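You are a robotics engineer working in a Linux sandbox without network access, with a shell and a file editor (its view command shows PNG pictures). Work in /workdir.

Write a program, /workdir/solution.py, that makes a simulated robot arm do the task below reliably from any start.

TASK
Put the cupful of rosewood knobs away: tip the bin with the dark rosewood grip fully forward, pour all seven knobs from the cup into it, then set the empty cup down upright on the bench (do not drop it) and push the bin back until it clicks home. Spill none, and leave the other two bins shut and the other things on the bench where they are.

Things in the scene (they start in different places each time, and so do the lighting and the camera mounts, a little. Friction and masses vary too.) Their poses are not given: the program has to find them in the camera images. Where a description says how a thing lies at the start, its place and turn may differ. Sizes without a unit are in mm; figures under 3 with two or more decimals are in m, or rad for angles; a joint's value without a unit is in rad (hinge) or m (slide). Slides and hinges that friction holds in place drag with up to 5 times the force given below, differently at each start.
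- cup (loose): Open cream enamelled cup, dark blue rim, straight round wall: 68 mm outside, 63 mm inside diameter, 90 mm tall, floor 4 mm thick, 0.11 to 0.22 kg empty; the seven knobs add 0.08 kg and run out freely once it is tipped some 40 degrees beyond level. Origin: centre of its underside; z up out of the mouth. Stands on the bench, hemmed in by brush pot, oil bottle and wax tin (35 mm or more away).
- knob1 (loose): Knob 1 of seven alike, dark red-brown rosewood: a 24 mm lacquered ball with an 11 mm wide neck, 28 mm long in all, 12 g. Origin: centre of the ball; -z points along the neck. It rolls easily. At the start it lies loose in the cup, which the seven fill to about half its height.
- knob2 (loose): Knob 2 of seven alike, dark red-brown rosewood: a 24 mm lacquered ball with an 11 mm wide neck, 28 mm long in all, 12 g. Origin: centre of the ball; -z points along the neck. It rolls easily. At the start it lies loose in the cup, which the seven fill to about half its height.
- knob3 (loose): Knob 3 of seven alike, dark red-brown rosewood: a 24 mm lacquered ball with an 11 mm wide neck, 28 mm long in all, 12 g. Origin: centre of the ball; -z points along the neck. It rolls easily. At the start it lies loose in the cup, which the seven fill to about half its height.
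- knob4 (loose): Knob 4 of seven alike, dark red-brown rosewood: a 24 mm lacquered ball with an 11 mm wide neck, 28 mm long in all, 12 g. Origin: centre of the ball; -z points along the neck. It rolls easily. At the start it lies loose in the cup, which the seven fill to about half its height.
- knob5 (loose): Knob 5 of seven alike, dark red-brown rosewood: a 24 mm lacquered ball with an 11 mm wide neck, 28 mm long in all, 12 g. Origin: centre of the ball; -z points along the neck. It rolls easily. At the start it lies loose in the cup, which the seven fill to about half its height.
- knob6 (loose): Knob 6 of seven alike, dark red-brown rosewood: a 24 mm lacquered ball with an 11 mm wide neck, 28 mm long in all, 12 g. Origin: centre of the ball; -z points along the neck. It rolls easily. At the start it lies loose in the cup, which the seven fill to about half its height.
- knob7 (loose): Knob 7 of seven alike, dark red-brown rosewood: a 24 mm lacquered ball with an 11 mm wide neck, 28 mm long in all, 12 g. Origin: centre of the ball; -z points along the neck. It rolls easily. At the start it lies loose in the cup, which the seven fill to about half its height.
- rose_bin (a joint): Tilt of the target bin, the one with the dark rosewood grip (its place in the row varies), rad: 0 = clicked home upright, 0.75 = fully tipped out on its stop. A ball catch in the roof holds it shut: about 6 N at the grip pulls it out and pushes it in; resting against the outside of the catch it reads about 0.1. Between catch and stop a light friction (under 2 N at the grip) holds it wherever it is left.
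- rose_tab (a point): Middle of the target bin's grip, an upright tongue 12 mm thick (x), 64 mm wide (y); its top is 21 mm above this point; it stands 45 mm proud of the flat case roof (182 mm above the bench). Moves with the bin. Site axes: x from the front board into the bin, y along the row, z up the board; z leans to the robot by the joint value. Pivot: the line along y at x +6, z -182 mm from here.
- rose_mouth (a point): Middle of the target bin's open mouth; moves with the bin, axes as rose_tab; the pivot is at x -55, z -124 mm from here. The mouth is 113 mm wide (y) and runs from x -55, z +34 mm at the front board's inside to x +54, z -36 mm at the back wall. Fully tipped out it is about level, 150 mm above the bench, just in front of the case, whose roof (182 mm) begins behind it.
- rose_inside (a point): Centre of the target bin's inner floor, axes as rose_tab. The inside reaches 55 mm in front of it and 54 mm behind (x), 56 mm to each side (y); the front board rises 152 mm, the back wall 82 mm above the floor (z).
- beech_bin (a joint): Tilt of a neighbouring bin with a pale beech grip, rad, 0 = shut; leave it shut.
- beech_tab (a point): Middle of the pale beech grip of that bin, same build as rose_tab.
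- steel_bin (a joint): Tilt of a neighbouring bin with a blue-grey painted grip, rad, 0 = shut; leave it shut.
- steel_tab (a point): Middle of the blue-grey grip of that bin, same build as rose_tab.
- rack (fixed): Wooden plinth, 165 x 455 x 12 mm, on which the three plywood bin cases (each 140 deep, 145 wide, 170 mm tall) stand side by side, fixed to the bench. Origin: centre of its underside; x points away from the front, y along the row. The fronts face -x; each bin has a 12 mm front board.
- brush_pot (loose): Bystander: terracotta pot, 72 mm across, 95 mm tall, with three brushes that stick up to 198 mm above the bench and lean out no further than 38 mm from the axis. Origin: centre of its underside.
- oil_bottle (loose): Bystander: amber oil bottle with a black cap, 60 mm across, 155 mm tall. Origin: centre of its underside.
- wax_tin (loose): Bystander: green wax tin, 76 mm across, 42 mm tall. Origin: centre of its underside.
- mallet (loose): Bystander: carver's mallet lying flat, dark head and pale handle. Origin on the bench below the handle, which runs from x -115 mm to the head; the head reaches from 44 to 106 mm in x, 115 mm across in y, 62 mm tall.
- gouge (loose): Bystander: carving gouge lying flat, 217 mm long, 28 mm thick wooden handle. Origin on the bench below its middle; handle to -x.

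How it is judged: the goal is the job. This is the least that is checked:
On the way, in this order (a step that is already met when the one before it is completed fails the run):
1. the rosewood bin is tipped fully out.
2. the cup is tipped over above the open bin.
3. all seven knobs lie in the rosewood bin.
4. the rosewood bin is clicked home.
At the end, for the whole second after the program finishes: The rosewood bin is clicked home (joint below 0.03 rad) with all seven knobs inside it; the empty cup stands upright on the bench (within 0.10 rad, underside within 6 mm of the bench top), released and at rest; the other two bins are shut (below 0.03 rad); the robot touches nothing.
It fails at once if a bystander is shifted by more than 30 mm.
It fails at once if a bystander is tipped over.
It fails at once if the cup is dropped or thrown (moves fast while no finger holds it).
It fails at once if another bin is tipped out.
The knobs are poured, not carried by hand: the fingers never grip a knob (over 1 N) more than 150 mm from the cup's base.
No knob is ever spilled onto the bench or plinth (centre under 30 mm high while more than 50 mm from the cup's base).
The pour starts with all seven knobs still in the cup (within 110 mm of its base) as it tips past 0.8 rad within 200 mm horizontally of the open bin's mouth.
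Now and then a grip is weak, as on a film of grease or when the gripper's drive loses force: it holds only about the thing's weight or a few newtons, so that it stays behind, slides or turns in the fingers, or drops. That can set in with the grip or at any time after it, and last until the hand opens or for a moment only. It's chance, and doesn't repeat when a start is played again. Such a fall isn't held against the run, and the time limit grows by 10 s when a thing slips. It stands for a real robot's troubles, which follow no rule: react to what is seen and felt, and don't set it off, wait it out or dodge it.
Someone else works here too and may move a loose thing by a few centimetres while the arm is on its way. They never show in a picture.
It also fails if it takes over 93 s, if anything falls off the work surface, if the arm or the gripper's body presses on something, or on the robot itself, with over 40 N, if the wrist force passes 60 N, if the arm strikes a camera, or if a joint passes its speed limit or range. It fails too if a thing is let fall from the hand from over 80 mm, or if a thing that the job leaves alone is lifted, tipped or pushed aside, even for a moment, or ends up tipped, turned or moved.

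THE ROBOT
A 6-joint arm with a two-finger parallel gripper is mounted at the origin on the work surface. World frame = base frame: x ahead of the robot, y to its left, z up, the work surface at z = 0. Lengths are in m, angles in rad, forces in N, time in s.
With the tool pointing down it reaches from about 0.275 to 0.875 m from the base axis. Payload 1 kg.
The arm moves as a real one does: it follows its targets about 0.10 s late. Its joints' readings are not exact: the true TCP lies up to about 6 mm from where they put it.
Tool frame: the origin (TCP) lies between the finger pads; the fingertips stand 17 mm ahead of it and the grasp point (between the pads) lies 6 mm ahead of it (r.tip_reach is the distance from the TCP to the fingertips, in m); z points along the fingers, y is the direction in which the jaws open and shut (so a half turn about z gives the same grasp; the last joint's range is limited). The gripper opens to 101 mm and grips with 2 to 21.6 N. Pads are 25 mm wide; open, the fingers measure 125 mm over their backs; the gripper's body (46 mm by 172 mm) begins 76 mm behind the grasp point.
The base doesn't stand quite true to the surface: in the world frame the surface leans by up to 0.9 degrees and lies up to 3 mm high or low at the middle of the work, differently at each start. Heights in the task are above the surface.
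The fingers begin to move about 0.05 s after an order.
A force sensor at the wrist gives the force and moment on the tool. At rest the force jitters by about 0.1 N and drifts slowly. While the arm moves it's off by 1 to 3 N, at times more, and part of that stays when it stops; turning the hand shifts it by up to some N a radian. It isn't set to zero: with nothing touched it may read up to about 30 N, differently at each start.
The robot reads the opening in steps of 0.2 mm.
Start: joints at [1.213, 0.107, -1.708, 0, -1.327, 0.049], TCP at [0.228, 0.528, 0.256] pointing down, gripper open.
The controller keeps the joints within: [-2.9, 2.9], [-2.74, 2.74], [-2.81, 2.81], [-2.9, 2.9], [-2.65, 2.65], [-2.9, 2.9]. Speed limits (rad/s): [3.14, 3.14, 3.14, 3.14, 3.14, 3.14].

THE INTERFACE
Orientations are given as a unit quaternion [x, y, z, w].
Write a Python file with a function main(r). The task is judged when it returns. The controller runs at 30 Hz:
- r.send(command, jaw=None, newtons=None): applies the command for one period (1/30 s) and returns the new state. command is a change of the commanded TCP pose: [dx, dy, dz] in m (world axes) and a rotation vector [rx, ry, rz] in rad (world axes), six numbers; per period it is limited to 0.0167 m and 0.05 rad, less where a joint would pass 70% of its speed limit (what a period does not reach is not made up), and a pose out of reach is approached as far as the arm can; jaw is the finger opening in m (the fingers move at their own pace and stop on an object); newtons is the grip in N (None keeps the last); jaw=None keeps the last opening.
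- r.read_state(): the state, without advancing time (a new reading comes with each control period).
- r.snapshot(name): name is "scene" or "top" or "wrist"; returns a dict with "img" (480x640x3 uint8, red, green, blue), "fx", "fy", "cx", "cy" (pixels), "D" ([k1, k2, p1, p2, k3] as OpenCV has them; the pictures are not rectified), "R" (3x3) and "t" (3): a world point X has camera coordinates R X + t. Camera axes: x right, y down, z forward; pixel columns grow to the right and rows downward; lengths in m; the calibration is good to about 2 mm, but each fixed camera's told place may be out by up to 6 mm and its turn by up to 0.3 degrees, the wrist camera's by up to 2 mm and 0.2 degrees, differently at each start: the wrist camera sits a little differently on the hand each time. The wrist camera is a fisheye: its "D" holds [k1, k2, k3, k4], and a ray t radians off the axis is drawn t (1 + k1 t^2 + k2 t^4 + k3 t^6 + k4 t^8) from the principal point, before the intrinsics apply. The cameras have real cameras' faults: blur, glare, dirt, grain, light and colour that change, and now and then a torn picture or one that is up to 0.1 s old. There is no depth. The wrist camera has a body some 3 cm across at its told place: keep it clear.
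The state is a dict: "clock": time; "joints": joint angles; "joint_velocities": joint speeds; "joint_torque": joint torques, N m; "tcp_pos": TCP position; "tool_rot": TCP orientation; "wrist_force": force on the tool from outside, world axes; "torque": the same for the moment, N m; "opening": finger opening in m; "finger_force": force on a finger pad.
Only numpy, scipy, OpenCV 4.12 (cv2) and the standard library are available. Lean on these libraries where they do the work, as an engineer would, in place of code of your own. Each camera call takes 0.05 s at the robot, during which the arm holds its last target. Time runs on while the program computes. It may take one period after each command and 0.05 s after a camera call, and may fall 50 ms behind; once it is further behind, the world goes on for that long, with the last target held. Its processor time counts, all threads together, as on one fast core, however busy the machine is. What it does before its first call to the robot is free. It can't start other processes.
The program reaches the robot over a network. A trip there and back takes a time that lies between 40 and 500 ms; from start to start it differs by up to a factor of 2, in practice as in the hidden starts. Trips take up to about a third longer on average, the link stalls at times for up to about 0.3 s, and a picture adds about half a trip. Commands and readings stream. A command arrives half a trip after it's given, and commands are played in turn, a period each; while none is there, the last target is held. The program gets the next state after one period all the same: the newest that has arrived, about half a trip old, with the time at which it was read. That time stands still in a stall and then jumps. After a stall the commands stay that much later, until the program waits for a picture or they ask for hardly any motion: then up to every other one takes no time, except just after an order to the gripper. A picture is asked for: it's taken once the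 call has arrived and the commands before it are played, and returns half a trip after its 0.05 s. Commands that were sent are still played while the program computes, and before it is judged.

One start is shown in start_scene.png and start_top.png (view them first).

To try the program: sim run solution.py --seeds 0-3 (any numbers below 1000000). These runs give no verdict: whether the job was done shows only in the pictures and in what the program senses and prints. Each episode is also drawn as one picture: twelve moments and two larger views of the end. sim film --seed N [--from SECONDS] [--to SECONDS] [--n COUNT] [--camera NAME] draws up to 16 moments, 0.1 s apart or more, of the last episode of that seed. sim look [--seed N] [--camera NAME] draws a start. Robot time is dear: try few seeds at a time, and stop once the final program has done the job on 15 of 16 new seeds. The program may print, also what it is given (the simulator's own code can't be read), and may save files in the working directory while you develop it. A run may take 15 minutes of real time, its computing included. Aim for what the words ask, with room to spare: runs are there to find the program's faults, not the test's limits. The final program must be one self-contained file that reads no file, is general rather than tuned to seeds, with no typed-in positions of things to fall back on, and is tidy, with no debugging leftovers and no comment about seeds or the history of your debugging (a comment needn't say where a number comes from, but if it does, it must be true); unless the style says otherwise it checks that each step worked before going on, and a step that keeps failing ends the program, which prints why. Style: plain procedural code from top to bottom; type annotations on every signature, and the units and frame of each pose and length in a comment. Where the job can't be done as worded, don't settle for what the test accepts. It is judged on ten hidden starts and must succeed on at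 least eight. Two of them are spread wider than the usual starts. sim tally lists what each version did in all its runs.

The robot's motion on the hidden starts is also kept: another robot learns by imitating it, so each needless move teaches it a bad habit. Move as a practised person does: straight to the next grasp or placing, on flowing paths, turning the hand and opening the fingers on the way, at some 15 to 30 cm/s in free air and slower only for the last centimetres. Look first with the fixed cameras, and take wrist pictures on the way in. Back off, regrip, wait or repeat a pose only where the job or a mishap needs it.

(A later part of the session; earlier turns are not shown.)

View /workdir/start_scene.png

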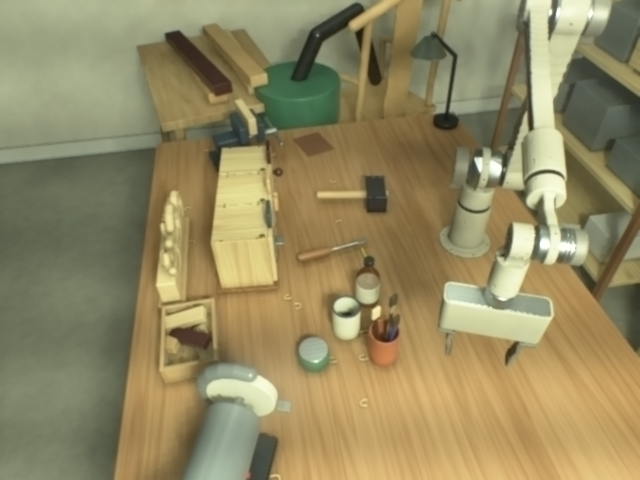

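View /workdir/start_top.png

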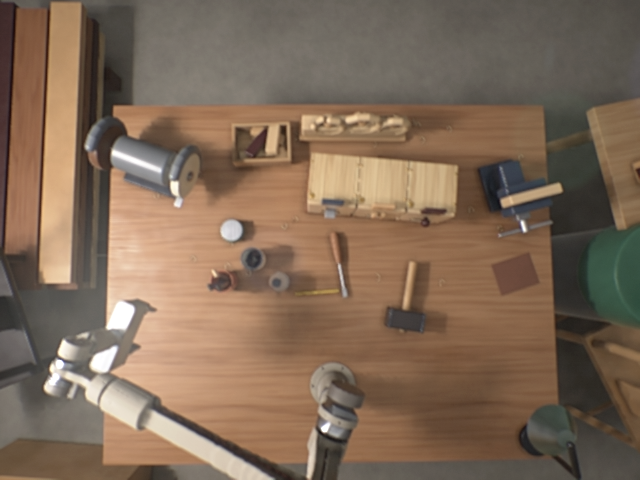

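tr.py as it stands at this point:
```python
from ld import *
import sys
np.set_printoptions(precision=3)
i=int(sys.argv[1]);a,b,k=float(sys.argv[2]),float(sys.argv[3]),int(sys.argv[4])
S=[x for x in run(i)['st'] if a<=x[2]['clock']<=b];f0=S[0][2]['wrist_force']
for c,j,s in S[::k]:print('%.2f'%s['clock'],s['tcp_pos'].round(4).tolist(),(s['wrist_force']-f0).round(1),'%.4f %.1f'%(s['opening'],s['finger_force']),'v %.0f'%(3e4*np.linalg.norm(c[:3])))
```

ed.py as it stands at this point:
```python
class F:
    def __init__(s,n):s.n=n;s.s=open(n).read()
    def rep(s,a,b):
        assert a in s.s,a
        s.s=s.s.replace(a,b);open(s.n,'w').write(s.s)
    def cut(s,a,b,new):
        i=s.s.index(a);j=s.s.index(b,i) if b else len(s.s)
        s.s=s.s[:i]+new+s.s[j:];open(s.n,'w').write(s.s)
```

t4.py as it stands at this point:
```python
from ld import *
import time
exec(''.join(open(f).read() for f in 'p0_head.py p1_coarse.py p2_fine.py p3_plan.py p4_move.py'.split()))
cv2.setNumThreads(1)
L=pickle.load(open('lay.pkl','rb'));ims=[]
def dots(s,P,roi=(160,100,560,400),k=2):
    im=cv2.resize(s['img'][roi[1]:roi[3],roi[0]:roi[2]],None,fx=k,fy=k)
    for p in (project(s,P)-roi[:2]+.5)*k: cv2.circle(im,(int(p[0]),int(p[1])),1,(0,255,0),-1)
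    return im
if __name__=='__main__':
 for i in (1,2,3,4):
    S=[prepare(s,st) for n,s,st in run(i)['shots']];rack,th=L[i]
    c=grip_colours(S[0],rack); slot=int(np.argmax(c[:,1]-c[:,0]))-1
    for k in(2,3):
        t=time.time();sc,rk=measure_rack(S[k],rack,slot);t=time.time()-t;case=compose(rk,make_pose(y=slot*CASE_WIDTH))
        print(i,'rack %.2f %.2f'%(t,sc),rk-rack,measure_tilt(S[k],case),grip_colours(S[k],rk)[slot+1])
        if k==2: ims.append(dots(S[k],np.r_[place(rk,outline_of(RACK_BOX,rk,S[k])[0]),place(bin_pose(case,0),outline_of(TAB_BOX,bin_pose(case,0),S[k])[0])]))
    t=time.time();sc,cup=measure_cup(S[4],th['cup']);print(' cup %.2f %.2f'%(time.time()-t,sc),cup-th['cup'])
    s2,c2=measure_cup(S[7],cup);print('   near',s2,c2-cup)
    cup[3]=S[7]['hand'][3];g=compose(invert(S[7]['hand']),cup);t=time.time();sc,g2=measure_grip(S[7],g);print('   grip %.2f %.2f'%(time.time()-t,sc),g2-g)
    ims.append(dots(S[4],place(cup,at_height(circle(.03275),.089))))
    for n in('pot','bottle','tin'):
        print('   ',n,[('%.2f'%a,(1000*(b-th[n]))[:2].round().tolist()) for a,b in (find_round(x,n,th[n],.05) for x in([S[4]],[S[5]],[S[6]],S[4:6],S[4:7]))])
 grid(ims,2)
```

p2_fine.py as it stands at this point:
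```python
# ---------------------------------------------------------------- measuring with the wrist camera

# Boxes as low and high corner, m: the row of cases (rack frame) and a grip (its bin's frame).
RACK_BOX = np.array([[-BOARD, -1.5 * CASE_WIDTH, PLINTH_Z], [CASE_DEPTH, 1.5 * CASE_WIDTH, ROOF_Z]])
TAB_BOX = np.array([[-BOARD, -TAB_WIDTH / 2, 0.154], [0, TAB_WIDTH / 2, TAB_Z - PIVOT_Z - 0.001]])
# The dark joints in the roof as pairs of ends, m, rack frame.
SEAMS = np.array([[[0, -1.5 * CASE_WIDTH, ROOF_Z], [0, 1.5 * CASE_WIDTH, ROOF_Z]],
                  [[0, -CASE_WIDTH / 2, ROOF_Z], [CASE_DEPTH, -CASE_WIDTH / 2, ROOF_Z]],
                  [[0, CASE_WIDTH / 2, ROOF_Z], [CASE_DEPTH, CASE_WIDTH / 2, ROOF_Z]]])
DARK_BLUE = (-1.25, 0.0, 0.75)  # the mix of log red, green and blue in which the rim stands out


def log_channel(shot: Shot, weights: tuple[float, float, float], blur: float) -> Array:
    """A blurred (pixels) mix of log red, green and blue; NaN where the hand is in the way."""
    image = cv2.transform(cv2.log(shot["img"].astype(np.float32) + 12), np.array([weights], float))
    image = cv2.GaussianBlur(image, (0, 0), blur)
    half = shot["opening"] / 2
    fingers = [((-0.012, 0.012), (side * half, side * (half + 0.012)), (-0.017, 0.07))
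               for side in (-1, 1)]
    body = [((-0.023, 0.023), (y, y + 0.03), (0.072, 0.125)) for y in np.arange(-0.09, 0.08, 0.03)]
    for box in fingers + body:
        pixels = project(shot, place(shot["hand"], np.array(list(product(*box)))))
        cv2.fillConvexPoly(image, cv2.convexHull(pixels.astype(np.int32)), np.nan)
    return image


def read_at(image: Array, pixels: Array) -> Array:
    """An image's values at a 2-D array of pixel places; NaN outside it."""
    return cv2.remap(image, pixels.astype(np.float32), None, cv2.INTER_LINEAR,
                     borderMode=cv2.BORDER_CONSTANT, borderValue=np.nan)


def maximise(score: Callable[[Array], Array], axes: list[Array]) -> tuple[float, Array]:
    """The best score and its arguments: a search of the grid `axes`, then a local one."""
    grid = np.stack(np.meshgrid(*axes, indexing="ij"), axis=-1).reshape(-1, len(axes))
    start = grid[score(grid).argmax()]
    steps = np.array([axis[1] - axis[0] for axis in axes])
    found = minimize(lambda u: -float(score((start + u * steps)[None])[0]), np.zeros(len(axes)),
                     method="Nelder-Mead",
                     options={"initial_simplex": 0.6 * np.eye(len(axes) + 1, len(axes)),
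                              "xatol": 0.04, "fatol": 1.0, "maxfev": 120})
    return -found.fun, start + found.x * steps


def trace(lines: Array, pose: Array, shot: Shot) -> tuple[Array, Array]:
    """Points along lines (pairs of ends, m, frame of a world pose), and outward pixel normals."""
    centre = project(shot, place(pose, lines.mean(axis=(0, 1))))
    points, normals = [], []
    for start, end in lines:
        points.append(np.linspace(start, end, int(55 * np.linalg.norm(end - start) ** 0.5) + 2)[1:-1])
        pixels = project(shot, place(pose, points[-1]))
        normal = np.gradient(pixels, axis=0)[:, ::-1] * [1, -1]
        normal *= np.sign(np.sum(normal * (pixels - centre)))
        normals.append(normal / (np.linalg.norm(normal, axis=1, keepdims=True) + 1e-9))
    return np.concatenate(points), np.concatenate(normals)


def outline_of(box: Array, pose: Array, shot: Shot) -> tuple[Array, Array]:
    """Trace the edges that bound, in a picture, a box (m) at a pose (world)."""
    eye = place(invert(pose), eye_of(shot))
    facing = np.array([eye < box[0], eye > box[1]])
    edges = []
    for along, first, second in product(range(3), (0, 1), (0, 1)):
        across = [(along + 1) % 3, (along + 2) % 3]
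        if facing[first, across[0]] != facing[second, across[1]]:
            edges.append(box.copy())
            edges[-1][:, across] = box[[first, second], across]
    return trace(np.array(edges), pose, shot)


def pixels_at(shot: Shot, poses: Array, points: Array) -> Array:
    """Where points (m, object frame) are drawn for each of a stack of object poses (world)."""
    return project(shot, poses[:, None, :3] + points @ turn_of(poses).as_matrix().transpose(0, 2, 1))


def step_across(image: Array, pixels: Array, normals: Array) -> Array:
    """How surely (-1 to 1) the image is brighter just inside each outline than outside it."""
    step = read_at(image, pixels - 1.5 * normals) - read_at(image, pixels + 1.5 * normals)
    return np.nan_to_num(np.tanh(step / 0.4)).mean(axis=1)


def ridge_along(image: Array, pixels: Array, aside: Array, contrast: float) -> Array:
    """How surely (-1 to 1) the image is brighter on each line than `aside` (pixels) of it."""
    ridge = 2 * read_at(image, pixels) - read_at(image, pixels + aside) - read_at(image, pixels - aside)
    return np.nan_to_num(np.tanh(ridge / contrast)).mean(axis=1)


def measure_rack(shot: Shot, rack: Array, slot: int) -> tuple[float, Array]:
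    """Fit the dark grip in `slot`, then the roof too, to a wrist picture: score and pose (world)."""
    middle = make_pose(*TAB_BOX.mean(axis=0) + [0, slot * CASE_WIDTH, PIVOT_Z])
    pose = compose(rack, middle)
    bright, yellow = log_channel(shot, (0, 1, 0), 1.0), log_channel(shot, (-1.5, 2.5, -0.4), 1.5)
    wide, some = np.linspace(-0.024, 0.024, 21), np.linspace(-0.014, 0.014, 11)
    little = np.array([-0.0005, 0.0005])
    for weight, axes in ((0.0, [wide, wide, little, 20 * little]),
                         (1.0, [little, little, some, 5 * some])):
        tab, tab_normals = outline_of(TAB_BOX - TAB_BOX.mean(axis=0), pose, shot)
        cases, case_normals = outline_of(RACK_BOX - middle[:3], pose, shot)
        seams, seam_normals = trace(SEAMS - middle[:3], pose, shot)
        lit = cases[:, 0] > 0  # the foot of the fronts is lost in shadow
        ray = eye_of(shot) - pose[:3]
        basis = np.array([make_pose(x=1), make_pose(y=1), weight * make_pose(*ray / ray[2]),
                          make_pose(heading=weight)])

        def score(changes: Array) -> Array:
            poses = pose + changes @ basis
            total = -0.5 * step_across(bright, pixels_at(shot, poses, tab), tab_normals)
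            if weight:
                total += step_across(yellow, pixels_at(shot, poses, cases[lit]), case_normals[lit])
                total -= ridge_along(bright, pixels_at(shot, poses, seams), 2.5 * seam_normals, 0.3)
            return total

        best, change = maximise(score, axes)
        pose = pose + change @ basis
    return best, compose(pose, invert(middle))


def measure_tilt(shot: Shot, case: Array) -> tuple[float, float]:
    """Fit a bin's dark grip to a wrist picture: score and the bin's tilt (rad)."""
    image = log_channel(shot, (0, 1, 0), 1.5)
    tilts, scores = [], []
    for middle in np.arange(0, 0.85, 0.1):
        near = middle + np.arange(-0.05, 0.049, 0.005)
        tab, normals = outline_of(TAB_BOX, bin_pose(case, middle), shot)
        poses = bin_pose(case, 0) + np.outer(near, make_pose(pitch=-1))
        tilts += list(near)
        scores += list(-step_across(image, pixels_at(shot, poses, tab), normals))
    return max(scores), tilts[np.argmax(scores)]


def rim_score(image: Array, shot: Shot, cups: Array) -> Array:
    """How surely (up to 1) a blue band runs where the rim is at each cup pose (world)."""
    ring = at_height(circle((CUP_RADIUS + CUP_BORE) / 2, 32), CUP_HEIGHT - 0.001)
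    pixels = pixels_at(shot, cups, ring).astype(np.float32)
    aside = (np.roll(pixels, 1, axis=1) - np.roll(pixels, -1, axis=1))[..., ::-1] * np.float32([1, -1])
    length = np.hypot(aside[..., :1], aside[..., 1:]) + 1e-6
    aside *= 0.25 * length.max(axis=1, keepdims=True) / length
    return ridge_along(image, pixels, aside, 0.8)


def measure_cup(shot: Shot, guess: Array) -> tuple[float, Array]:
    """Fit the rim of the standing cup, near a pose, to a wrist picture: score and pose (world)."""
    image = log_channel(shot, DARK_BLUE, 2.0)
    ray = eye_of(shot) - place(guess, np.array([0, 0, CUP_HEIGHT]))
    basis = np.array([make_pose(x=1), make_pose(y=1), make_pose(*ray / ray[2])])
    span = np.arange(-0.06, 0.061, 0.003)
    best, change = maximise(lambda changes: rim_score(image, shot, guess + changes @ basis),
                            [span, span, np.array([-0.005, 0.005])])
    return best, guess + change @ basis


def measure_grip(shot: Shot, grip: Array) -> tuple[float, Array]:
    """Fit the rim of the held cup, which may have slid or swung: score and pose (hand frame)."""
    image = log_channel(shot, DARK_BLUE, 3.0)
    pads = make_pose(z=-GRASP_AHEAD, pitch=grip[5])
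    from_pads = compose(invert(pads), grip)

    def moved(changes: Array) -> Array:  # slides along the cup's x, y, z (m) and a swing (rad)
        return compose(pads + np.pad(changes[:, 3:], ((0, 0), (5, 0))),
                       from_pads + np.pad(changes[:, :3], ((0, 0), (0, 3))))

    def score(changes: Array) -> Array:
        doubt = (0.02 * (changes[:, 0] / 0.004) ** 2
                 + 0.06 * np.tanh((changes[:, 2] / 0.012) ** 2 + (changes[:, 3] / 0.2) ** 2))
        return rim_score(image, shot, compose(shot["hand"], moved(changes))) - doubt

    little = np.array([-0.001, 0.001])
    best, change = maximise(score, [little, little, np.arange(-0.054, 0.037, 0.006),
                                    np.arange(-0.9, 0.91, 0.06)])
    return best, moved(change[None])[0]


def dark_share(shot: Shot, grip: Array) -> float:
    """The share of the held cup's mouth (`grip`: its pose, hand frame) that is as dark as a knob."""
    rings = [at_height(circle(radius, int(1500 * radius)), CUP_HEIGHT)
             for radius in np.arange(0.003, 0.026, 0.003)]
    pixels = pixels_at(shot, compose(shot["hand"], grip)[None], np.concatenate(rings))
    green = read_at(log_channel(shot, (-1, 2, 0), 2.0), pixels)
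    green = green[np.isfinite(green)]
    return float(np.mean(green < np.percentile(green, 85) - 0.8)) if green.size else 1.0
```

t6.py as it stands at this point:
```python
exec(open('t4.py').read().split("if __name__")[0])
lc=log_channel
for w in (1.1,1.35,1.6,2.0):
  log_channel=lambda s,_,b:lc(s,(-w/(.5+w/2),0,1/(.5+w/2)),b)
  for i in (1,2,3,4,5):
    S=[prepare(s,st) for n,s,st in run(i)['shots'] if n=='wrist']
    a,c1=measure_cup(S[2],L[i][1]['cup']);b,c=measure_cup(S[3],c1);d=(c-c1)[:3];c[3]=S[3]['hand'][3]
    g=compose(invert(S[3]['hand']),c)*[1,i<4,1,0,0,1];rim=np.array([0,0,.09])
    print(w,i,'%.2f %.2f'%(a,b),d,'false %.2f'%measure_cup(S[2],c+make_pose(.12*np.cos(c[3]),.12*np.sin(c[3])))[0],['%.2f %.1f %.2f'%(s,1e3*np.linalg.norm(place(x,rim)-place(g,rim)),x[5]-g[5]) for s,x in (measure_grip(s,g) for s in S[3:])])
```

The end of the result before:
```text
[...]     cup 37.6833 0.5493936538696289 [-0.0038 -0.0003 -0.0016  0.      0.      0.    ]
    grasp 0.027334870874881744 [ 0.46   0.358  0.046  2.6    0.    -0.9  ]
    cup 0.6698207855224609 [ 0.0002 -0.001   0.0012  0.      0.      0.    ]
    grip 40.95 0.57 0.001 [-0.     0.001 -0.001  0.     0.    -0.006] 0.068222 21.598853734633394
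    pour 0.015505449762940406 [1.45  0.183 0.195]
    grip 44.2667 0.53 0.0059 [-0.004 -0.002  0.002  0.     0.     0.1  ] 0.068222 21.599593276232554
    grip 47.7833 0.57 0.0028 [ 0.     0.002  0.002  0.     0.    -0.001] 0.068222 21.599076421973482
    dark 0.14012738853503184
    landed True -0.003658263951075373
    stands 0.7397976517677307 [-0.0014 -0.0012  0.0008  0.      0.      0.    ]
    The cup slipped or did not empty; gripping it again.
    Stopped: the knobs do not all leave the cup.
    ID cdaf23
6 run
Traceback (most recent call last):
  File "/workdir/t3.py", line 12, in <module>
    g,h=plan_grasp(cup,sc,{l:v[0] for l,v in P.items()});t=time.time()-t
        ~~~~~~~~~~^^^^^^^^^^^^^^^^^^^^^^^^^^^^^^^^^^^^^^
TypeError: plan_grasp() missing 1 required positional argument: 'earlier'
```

```bash
cd /workdir; cat > t7.py <<'E'
exec(open('t4.py').read().split("if __name__")[0])
for i,ks in ((8,(3,5)),(6,(3,6,7,9))):
    S=[prepare(s,st) for n,s,st in run(i)['shots'] if n=='wrist']
    a,c1=measure_cup(S[2],L[i][1]['cup']);b,c=measure_cup(S[3],c1)
    for k in ks: ims.append(dots(S[k],place(c,at_height(circle(.0305,32),.0885))*(k==3)+1e-3,(220,150,480,400),3))
grid(ims,3)
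E
python3 t7.py; python3 tr.py 6 33.8 35.3 3;python3 tr.py 6 7.2 8.2 2; python3 tr.py 6 27.6 28.8 2
```

View /workdir/v.png

```text
33.81 [0.4755, -0.2799, 0.2165] [0. 0. 0.] 0.1007 1.0 v 127
33.91 [0.4878, -0.2805, 0.2215] [0.  0.3 0.6] 0.1007 0.8 v 104
34.01 [0.5008, -0.2813, 0.2253] [ 0.7 -0.5 -0.6] 0.1007 0.5 v 72
34.11 [0.5126, -0.2819, 0.2282] [ 1.6 -0.9 -1.3] 0.1007 0.3 v 53
34.21 [0.5214, -0.2823, 0.23] [ 1.5 -1.3 -1.7] 0.1007 0.2 v 50
34.32 [0.5271, -0.2826, 0.2309] [ 1.3 -1.7 -4.3] 0.1007 1.6 v 45
34.41 [0.5272, -0.2826, 0.2302] [-2.7 -1.  -1.6] 0.1007 2.3 v 36
34.51 [0.5275, -0.2827, 0.2296] [-7.4 -1.  -1.6] 0.1007 4.6 v 28
34.60 [0.5302, -0.2829, 0.2297] [-7.3 -0.2  0.6] 0.1007 3.7 v 22
34.70 [0.5461, -0.2838, 0.2345] [ 3.3 -1.  -0.5] 0.1007 0.0 v 14
34.82 [0.5464, -0.284, 0.234] [ 0.3 -1.4 -0.9] 0.1007 0.5 v 5
34.91 [0.5464, -0.284, 0.2337] [-0.8 -1.4 -0.8] 0.1007 1.3 v 0
35.01 [0.5465, -0.284, 0.2335] [-2.3 -1.4 -0.5] 0.1007 2.0 v 0
35.27 [0.5465, -0.284, 0.2335] [-3.8 -1.2 -0.4] 0.1007 2.7 v 3
7.21 [0.3678, -0.2746, 0.1942] [0. 0. 0.] 0.0701 0.4 v 60
7.28 [0.3605, -0.2743, 0.1884] [-0.3 -0.5  0.2] 0.0701 0.3 v 37
7.33 [0.3574, -0.2742, 0.1855] [-0.5 -0.2 -0.1] 0.0701 0.3 v 26
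7.42 [0.353, -0.2737, 0.181] [-0.3 -0.  -0.5] 0.0701 0.1 v 25
7.48 [0.3515, -0.2736, 0.1791] [-0.2 -0.8 -0.8] 0.0701 0.1 v 24
7.54 [0.3507, -0.2736, 0.178] [-0.  -0.5 -0.7] 0.0701 0.1 v 22
7.61 [0.3497, -0.2735, 0.1769] [-0.8 -0.4  0.6] 0.0701 0.9 v 17
7.67 [0.3497, -0.2736, 0.1769] [0.5 0.1 0.6] 0.0701 0.4 v 10
7.73 [0.3496, -0.2737, 0.1767] [0.8 0.8 2.4] 0.0701 1.2 v 5
7.82 [0.3495, -0.2737, 0.1766] [1.2 1.3 4. ] 0.0701 2.1 v 1
7.87 [0.3495, -0.2737, 0.1765] [1.4 1.6 4.8] 0.0701 2.4 v 0
7.94 [0.3495, -0.2737, 0.1765] [1.6 1.8 5.4] 0.0701 2.7 v 0
27.60 [0.5468, 0.2822, 0.1076] [0. 0. 0.] 0.0688 21.6 v 94
27.68 [0.5471, 0.283, 0.1049] [ 0.4 -0.2  0.2] 0.0688 21.6 v 107
27.73 [0.5465, 0.2838, 0.1004] [-0.8 -0.3 -0. ] 0.0688 21.6 v 110
27.81 [0.5447, 0.2849, 0.0921] [ 0.  -0.2 -0.1] 0.0688 21.6 v 109
27.87 [0.5432, 0.2859, 0.085] [-0.4 -0.4 -0.7] 0.0688 21.6 v 102
27.94 [0.5417, 0.2874, 0.0765] [-0.4 -0.3 -0.4] 0.0688 21.6 v 85
28.00 [0.541, 0.2886, 0.0704] [-0.  -0.7 -0.4] 0.0688 21.6 v 62
28.07 [0.5403, 0.2897, 0.0641] [-0.3  0.1 -0.5] 0.0688 21.6 v 40
28.13 [0.5395, 0.2906, 0.0587] [-0.6  0.5 -0.6] 0.0688 21.6 v 26
28.21 [0.539, 0.2911, 0.0545] [-0.   0.  -0.6] 0.0688 21.6 v 20
28.27 [0.539, 0.2914, 0.0527] [-0.2  0.2 -0.5] 0.0688 21.6 v 20
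28.33 [0.5394, 0.2915, 0.0516] [ 0.1  0.1 -0.3] 0.0688 21.6 v 19
28.41 [0.5395, 0.2915, 0.0505] [-0.1  0.  -0.1] 0.0688 21.6 v 17
28.47 [0.5394, 0.2917, 0.0501] [-0.3 -0.2  1.7] 0.0688 21.6 v 12
28.54 [0.5393, 0.2918, 0.05] [-0.9 -0.9  3.4] 0.0688 21.6 v 7
28.61 [0.5393, 0.292, 0.0499] [-1.2 -1.1  5.2] 0.0688 21.6 v 0
28.65 [0.5392, 0.292, 0.0498] [-1.6 -1.2  6. ] 0.0688 21.6 v 0
28.73 [0.5412, 0.2923, 0.0459] [0.8 0.7 0. ] 0.0736 0.0 v 0
```

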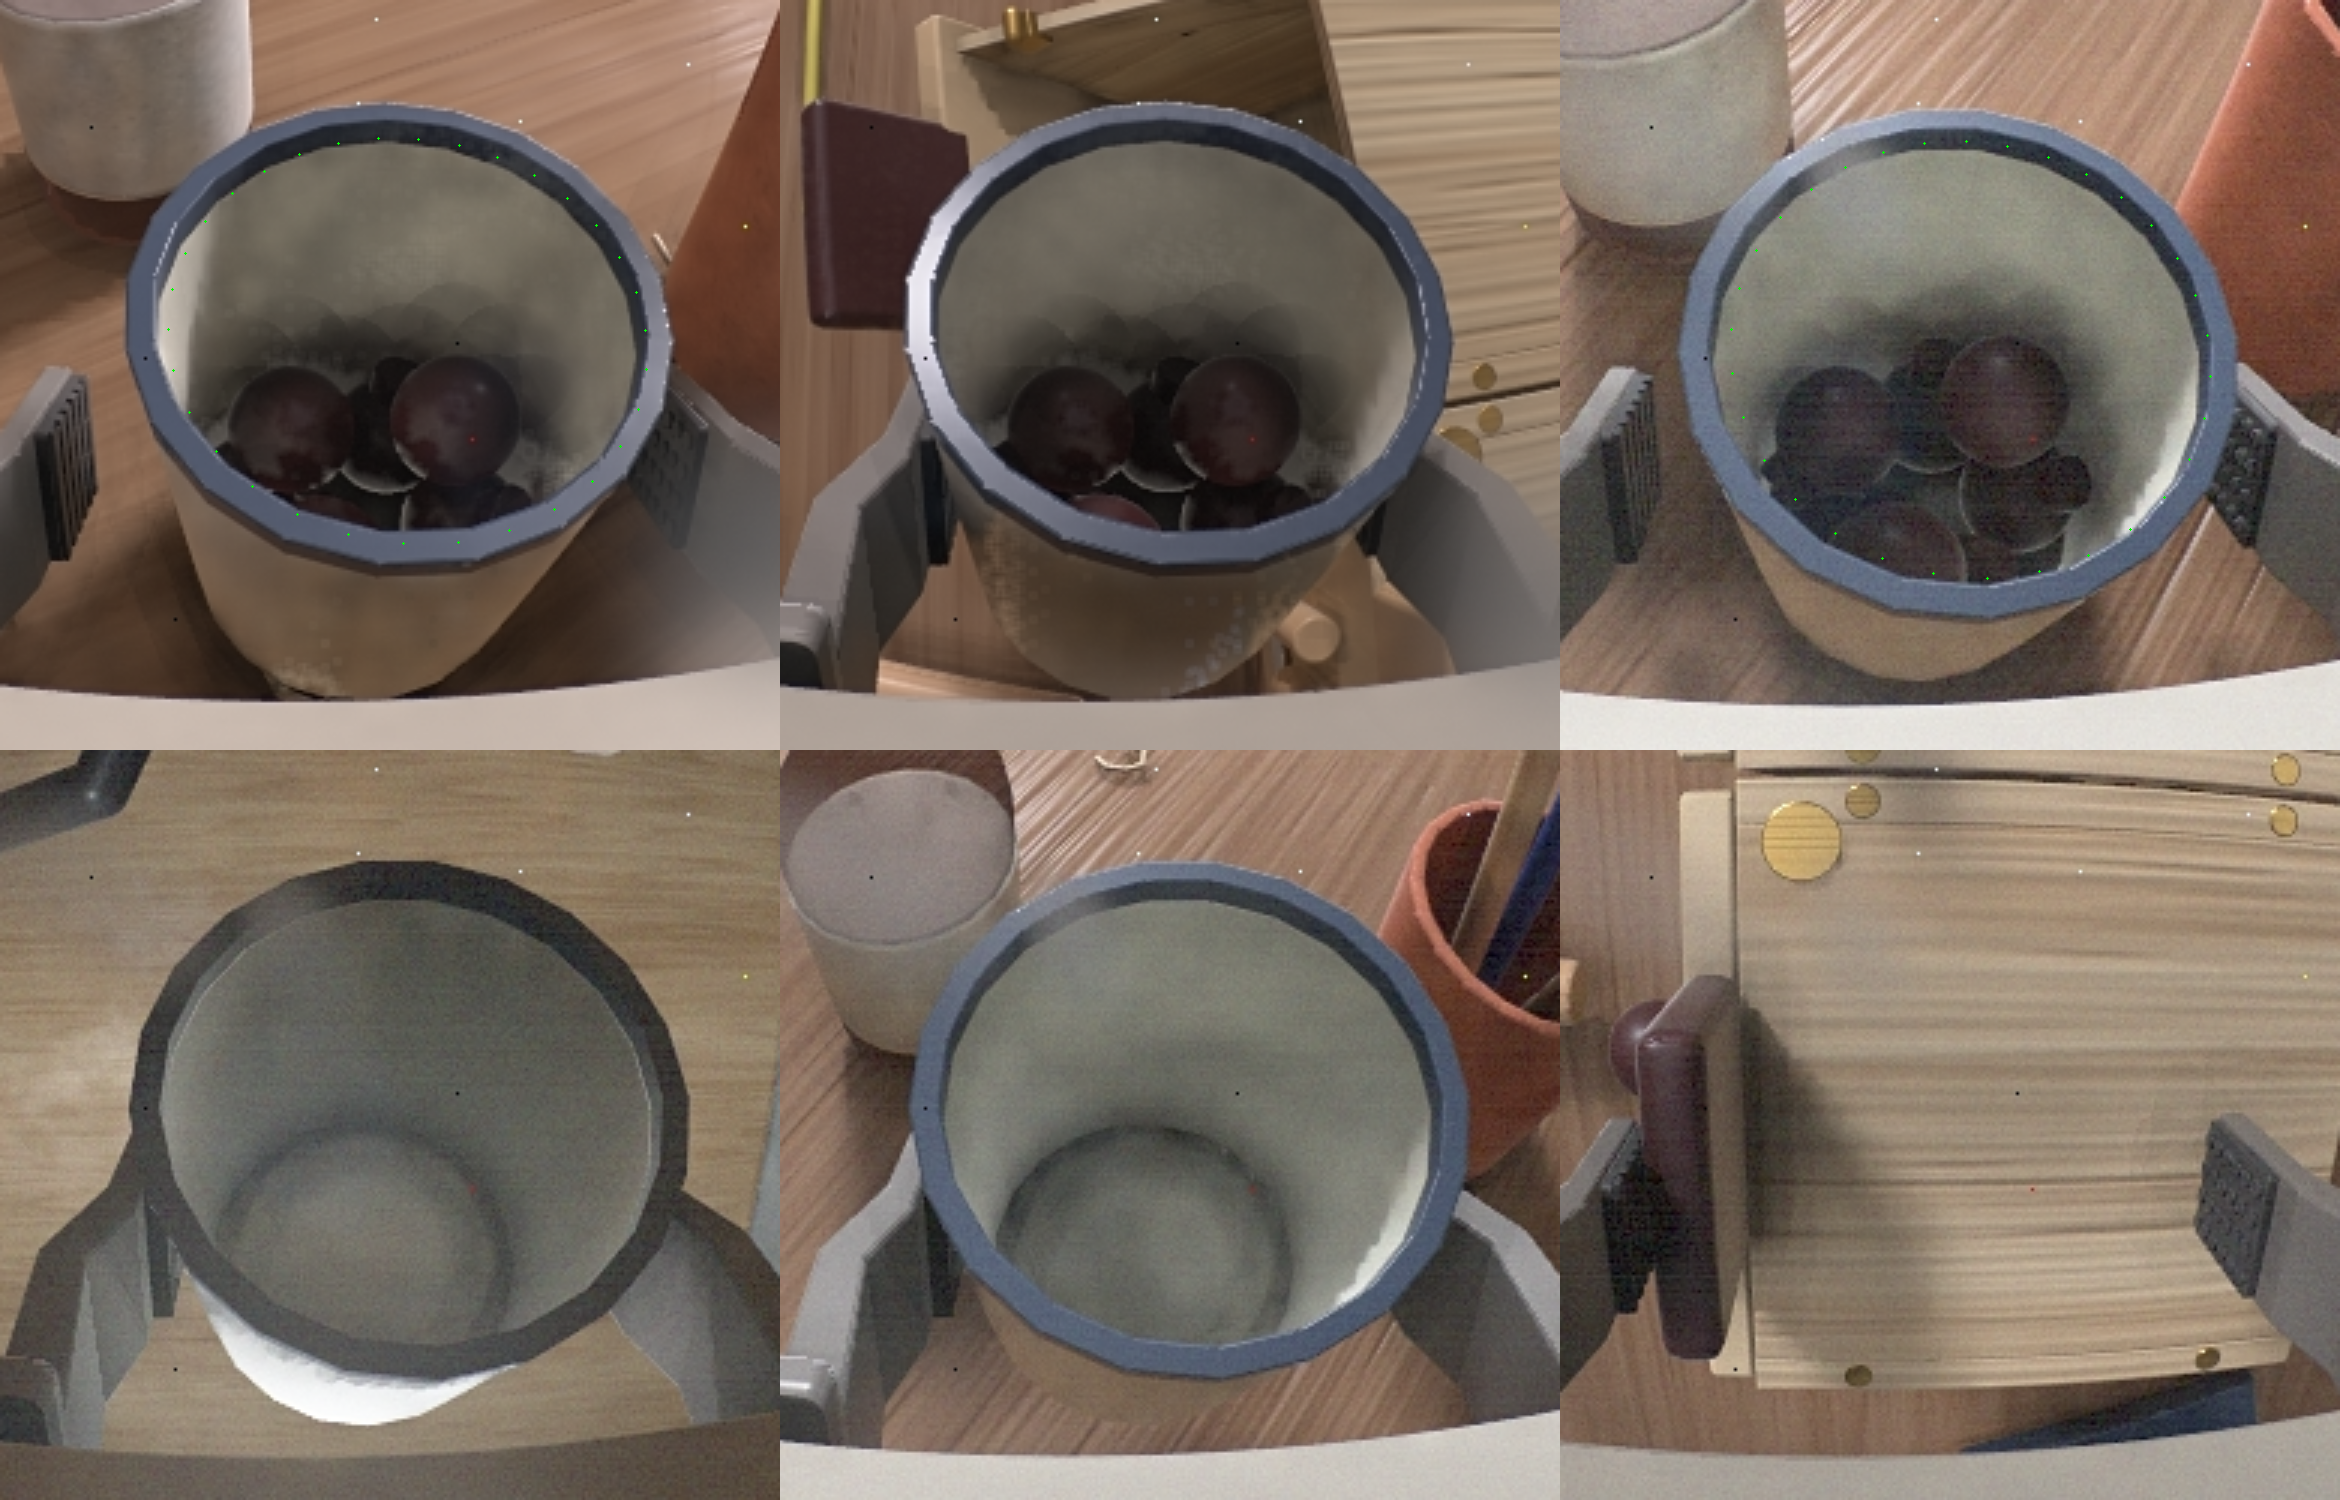

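```bash
cd /workdir; python3 - <<'E'
from ed import F
f=F('p2_fine.py')
f.cut("def rim_score(","def dark_share",'''def fit_rim(shot: Shot, cup_at: Callable[[Array], Array], axes: list[Array], blur: float,
            doubt: Callable[[Array], Array]) -> tuple[float, Array]:
    """Fit the cup's rim to a wrist picture: score (up to 1) and the arguments of `cup_at`.

    `cup_at` turns rows of arguments into cup poses (world) and `doubt` into penalties. The
    grid `axes` is searched for a blurred (pixels) blue band; then its two edges are fitted.
    """
    def ring(changes: Array, wider: float = 0.0, higher: float = 0.0) -> Array:
        points = at_height(circle(RIM[0] + wider, 32), RIM[1] + higher)
        return pixels_at(shot, cup_at(changes), points).astype(np.float32)

    def chords_across(pixels: Array) -> tuple[Array, Array]:
        chords = np.roll(pixels, 1, axis=1) - np.roll(pixels, -1, axis=1)
        length = np.hypot(chords[..., :1], chords[..., 1:]) + 1e-6
        return chords[..., ::-1] * np.float32([1, -1]) / length, length.max(axis=1, keepdims=True)

    def band_score(changes: Array) -> Array:
        pixels = ring(changes)
        normals, chord = chords_across(pixels)
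        return ridge_along(soft, pixels, 0.25 * chord * normals, 0.8) - doubt(changes)

    def edge_score(changes: Array) -> Array:
        pixels = ring(changes)
        return sum(step_across(sharp, pixels + side * half * across, side * across)
                   for side in (-1, 1)) / 2 - doubt(changes)

    soft, sharp = log_channel(shot, DARK_BLUE, blur), log_channel(shot, DARK_BLUE, 1.2)
    best, rough = maximise(band_score, axes)
    middle = ring(rough[None])
    across, _ = chords_across(middle)
    half = sum(np.abs(np.sum((ring(rough[None], *size) - middle) * across, axis=2, keepdims=True))
               for size in np.diag(RIM[2:]))
    near = [value + (axis[1] - axis[0]) * np.array([-0.3, 0, 0.3]) for value, axis in zip(rough, axes)]
    return best, maximise(edge_score, near)[1]


def measure_cup(shot: Shot, guess: Array) -> tuple[float, Array]:
    """Find the standing cup near a pose (world) in a wrist picture: score and pose."""
    ray = eye_of(shot) - place(guess, np.array([0, 0, CUP_HEIGHT]))
    basis = np.array([make_pose(x=1), make_pose(y=1), make_pose(*ray / ray[2])])
    distance = np.linalg.norm(ray)
    span = np.linspace(-0.33, 0.33, 45) * distance
    best, change = fit_rim(shot, lambda changes: guess + changes @ basis,
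                           [span, span, np.array([-0.02, 0.02]) * distance], 0.4 / max(distance, 0.13),
                           lambda changes: 0.01 * (changes[:, 2] / 0.01) ** 2)
    return best, guess + change @ basis


def measure_grip(shot: Shot, grip: Array) -> tuple[float, Array]:
    """Find the held cup, which may have slid or swung, in a wrist picture: score and pose (hand frame)."""
    pads = make_pose(z=-GRASP_AHEAD, pitch=grip[5])
    from_pads = compose(invert(pads), grip)

    def moved(changes: Array) -> Array:  # slides along the cup's x, y, z (m) and a swing (rad)
        return compose(pads + np.outer(changes[:, 3], make_pose(pitch=1)),
                       from_pads + changes[:, :3] @ np.eye(3, 6))

    def doubt(changes: Array) -> Array:
        return (0.02 * (changes[:, 0] / 0.004) ** 2
                + 0.06 * np.tanh((changes[:, 2] / 0.012) ** 2 + (changes[:, 3] / 0.2) ** 2))

    little = np.array([-0.001, 0.001])
    best, change = fit_rim(shot, lambda changes: compose(shot["hand"], moved(changes)),
                           [little, little, np.arange(-0.054, 0.037, 0.006), np.arange(-0.9, 0.91, 0.06)],
                           3.0, doubt)
    return best, moved(change[None])[0]


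''')
f.rep("DARK_BLUE = ","RIM = np.array([0.0328, 0.0885, 0.002, 0.0017])  # m, the blue band: radius, height, half width, half depth\nDARK_BLUE = ")
E
cat > t6.py <<'E'
exec(open('t4.py').read().split("if __name__")[0])
D={i:[prepare(s,st) for n,s,st in run(i)['shots'] if n=='wrist'] for i in range(3,9)}
rim=np.array([0,0,.09])
mx=maximise;last=[0]
def maximise(s,a):
    r=mx(s,a);last[0]=r[0];return r
for k,ds in((0,(-.0005,0,.0005)),(2,(-.0004,.0004)),(3,(-.0005,.0005,.001))):
  for d in ds:
    RIM[k]+=d;R=[]
    for i,S in D.items():
        a,c1=measure_cup(S[2],L[i][1]['cup']);b,c=measure_cup(S[3],c1);R.append(np.r_[last[0],(c-c1)[:3]])
    print(RIM,np.mean(R,0),np.std(R,0)[1:]);RIM[k]-=d
for i,S in D.items():
    t=time.time();a,c1=measure_cup(S[2],L[i][1]['cup']);t=time.time()-t;b,c=measure_cup(S[3],c1);d=(c-c1)[:3];c[3]=S[3]['hand'][3]
    g=compose(invert(S[3]['hand']),c)*[1,0,1,0,0,1];t2=time.time()
    print(i,'%.2f %.2f %.2f'%(t,a,b),d,['%.2f %.1f %.2f'%(s,1e3*np.linalg.norm((place(x,rim)-place(g,rim))[::2]),x[5]-g[5]) for s,x in (measure_grip(s,g) for s in S[4:8-(i==8)])],'%.2f'%((time.time()-t2)/4))
    rings = np.concatenate([at_height(circle(radius, int(1500 * radius)), CUP_HEIGHT) for radius in np.arange(0.003, 0.026, 0.003)])
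    for s in S[5:8]:
        v=read_at(log_channel(s,(-3,4,0),2.),pixels_at(s,compose(s['hand'],g)[None],rings));print('     ',(np.nanpercentile(v,[1,4,10,25])-np.nanpercentile(v,70)).round(2),end='')
    print()
E
OMP_NUM_THREADS=1 python3 t6.py
```

```text
[0.0323 0.0885 0.002  0.0017] [ 0.5763 -0.0002 -0.0005  0.0006] [0.0005 0.0002 0.0004]
[0.0328 0.0885 0.002  0.0017] [ 0.5732 -0.0002 -0.0008  0.0021] [0.0007 0.0003 0.0003]
[0.0333 0.0885 0.002  0.0017] [ 0.5687 -0.0002 -0.001   0.0034] [0.001  0.0005 0.0004]
[0.0328 0.0885 0.0016 0.0017] [ 0.516  -0.0002 -0.0003  0.0014] [0.0005 0.0003 0.0004]
[0.0328 0.0885 0.0024 0.0017] [ 0.5566 -0.     -0.001   0.0022] [0.0008 0.0003 0.0005]
[0.0328 0.0885 0.002  0.0012] [ 0.5353 -0.0003 -0.0006  0.0019] [0.0007 0.0005 0.0005]
[0.0328 0.0885 0.002  0.0022] [ 0.5789 -0.0001 -0.0008  0.0019] [0.0008 0.0003 0.0004]
[0.0328 0.0885 0.002  0.0027] [ 0.5536 -0.0001 -0.0008  0.002 ] [0.0008 0.0003 0.0004]
3 0.03 0.61 0.59 [ 0.0003 -0.0004  0.0021] ['0.49 17.1 0.36', '0.47 18.2 0.39', '0.36 4.1 0.09', '0.43 3.8 -0.03'] 0.06
      [-2.44 -2.28 -1.92 -1.49]      [-0.65 -0.5  -0.4  -0.23]      [-0.82 -0.71 -0.54 -0.3 ]
4 0.03 0.64 0.69 [-0.0012 -0.001   0.0014] ['0.65 0.1 0.02', '0.56 0.7 0.01', '0.49 2.3 -0.01', '0.66 1.9 -0.01'] 0.07
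      [-2.81 -2.44 -1.96 -0.58]      [-0.44 -0.31 -0.18 -0.07]      [-0.54 -0.35 -0.24 -0.09]
5 0.03 0.69 0.65 [ 0.0007 -0.0008  0.0025] ['0.60 0.5 0.01', '0.56 0.8 0.03', '0.48 3.9 -0.05', '0.51 3.9 -0.04'] 0.06
      [-1.93 -1.83 -1.75 -1.39]      [-0.55 -0.43 -0.21 -0.08]      [-0.72 -0.63 -0.44 -0.19]
6 0.03 0.56 0.56 [-0.0001 -0.0008  0.002 ] ['0.51 0.9 0.02', '0.53 1.0 0.01', '0.47 2.1 -0.01', '0.51 1.8 -0.02'] 0.06
      [-1.69 -1.57 -1.45 -1.26]      [-0.25 -0.22 -0.2  -0.1 ]      [-0.49 -0.4  -0.29 -0.13]
7 0.03 0.62 0.66 [-0.0011 -0.0013  0.0021] ['0.61 0.7 0.02', '0.55 0.4 0.00', '0.42 3.9 -0.05', '0.63 3.4 -0.06'] 0.06
      [-1.76 -1.52 -1.42 -0.73]      [-0.22 -0.19 -0.14 -0.09]      [-0.66 -0.42 -0.28 -0.09]
8 0.03 0.59 0.62 [ 0.0004 -0.0005  0.0022] ['0.57 1.6 0.03', '0.54 5.0 0.07', '0.58 1.1 0.03'] 0.05
      [-1.77 -1.62 -1.45 -0.74]      [-1.76 -1.56 -1.34 -0.66]      [-1.66 -1.48 -1.2  -0.55]
```

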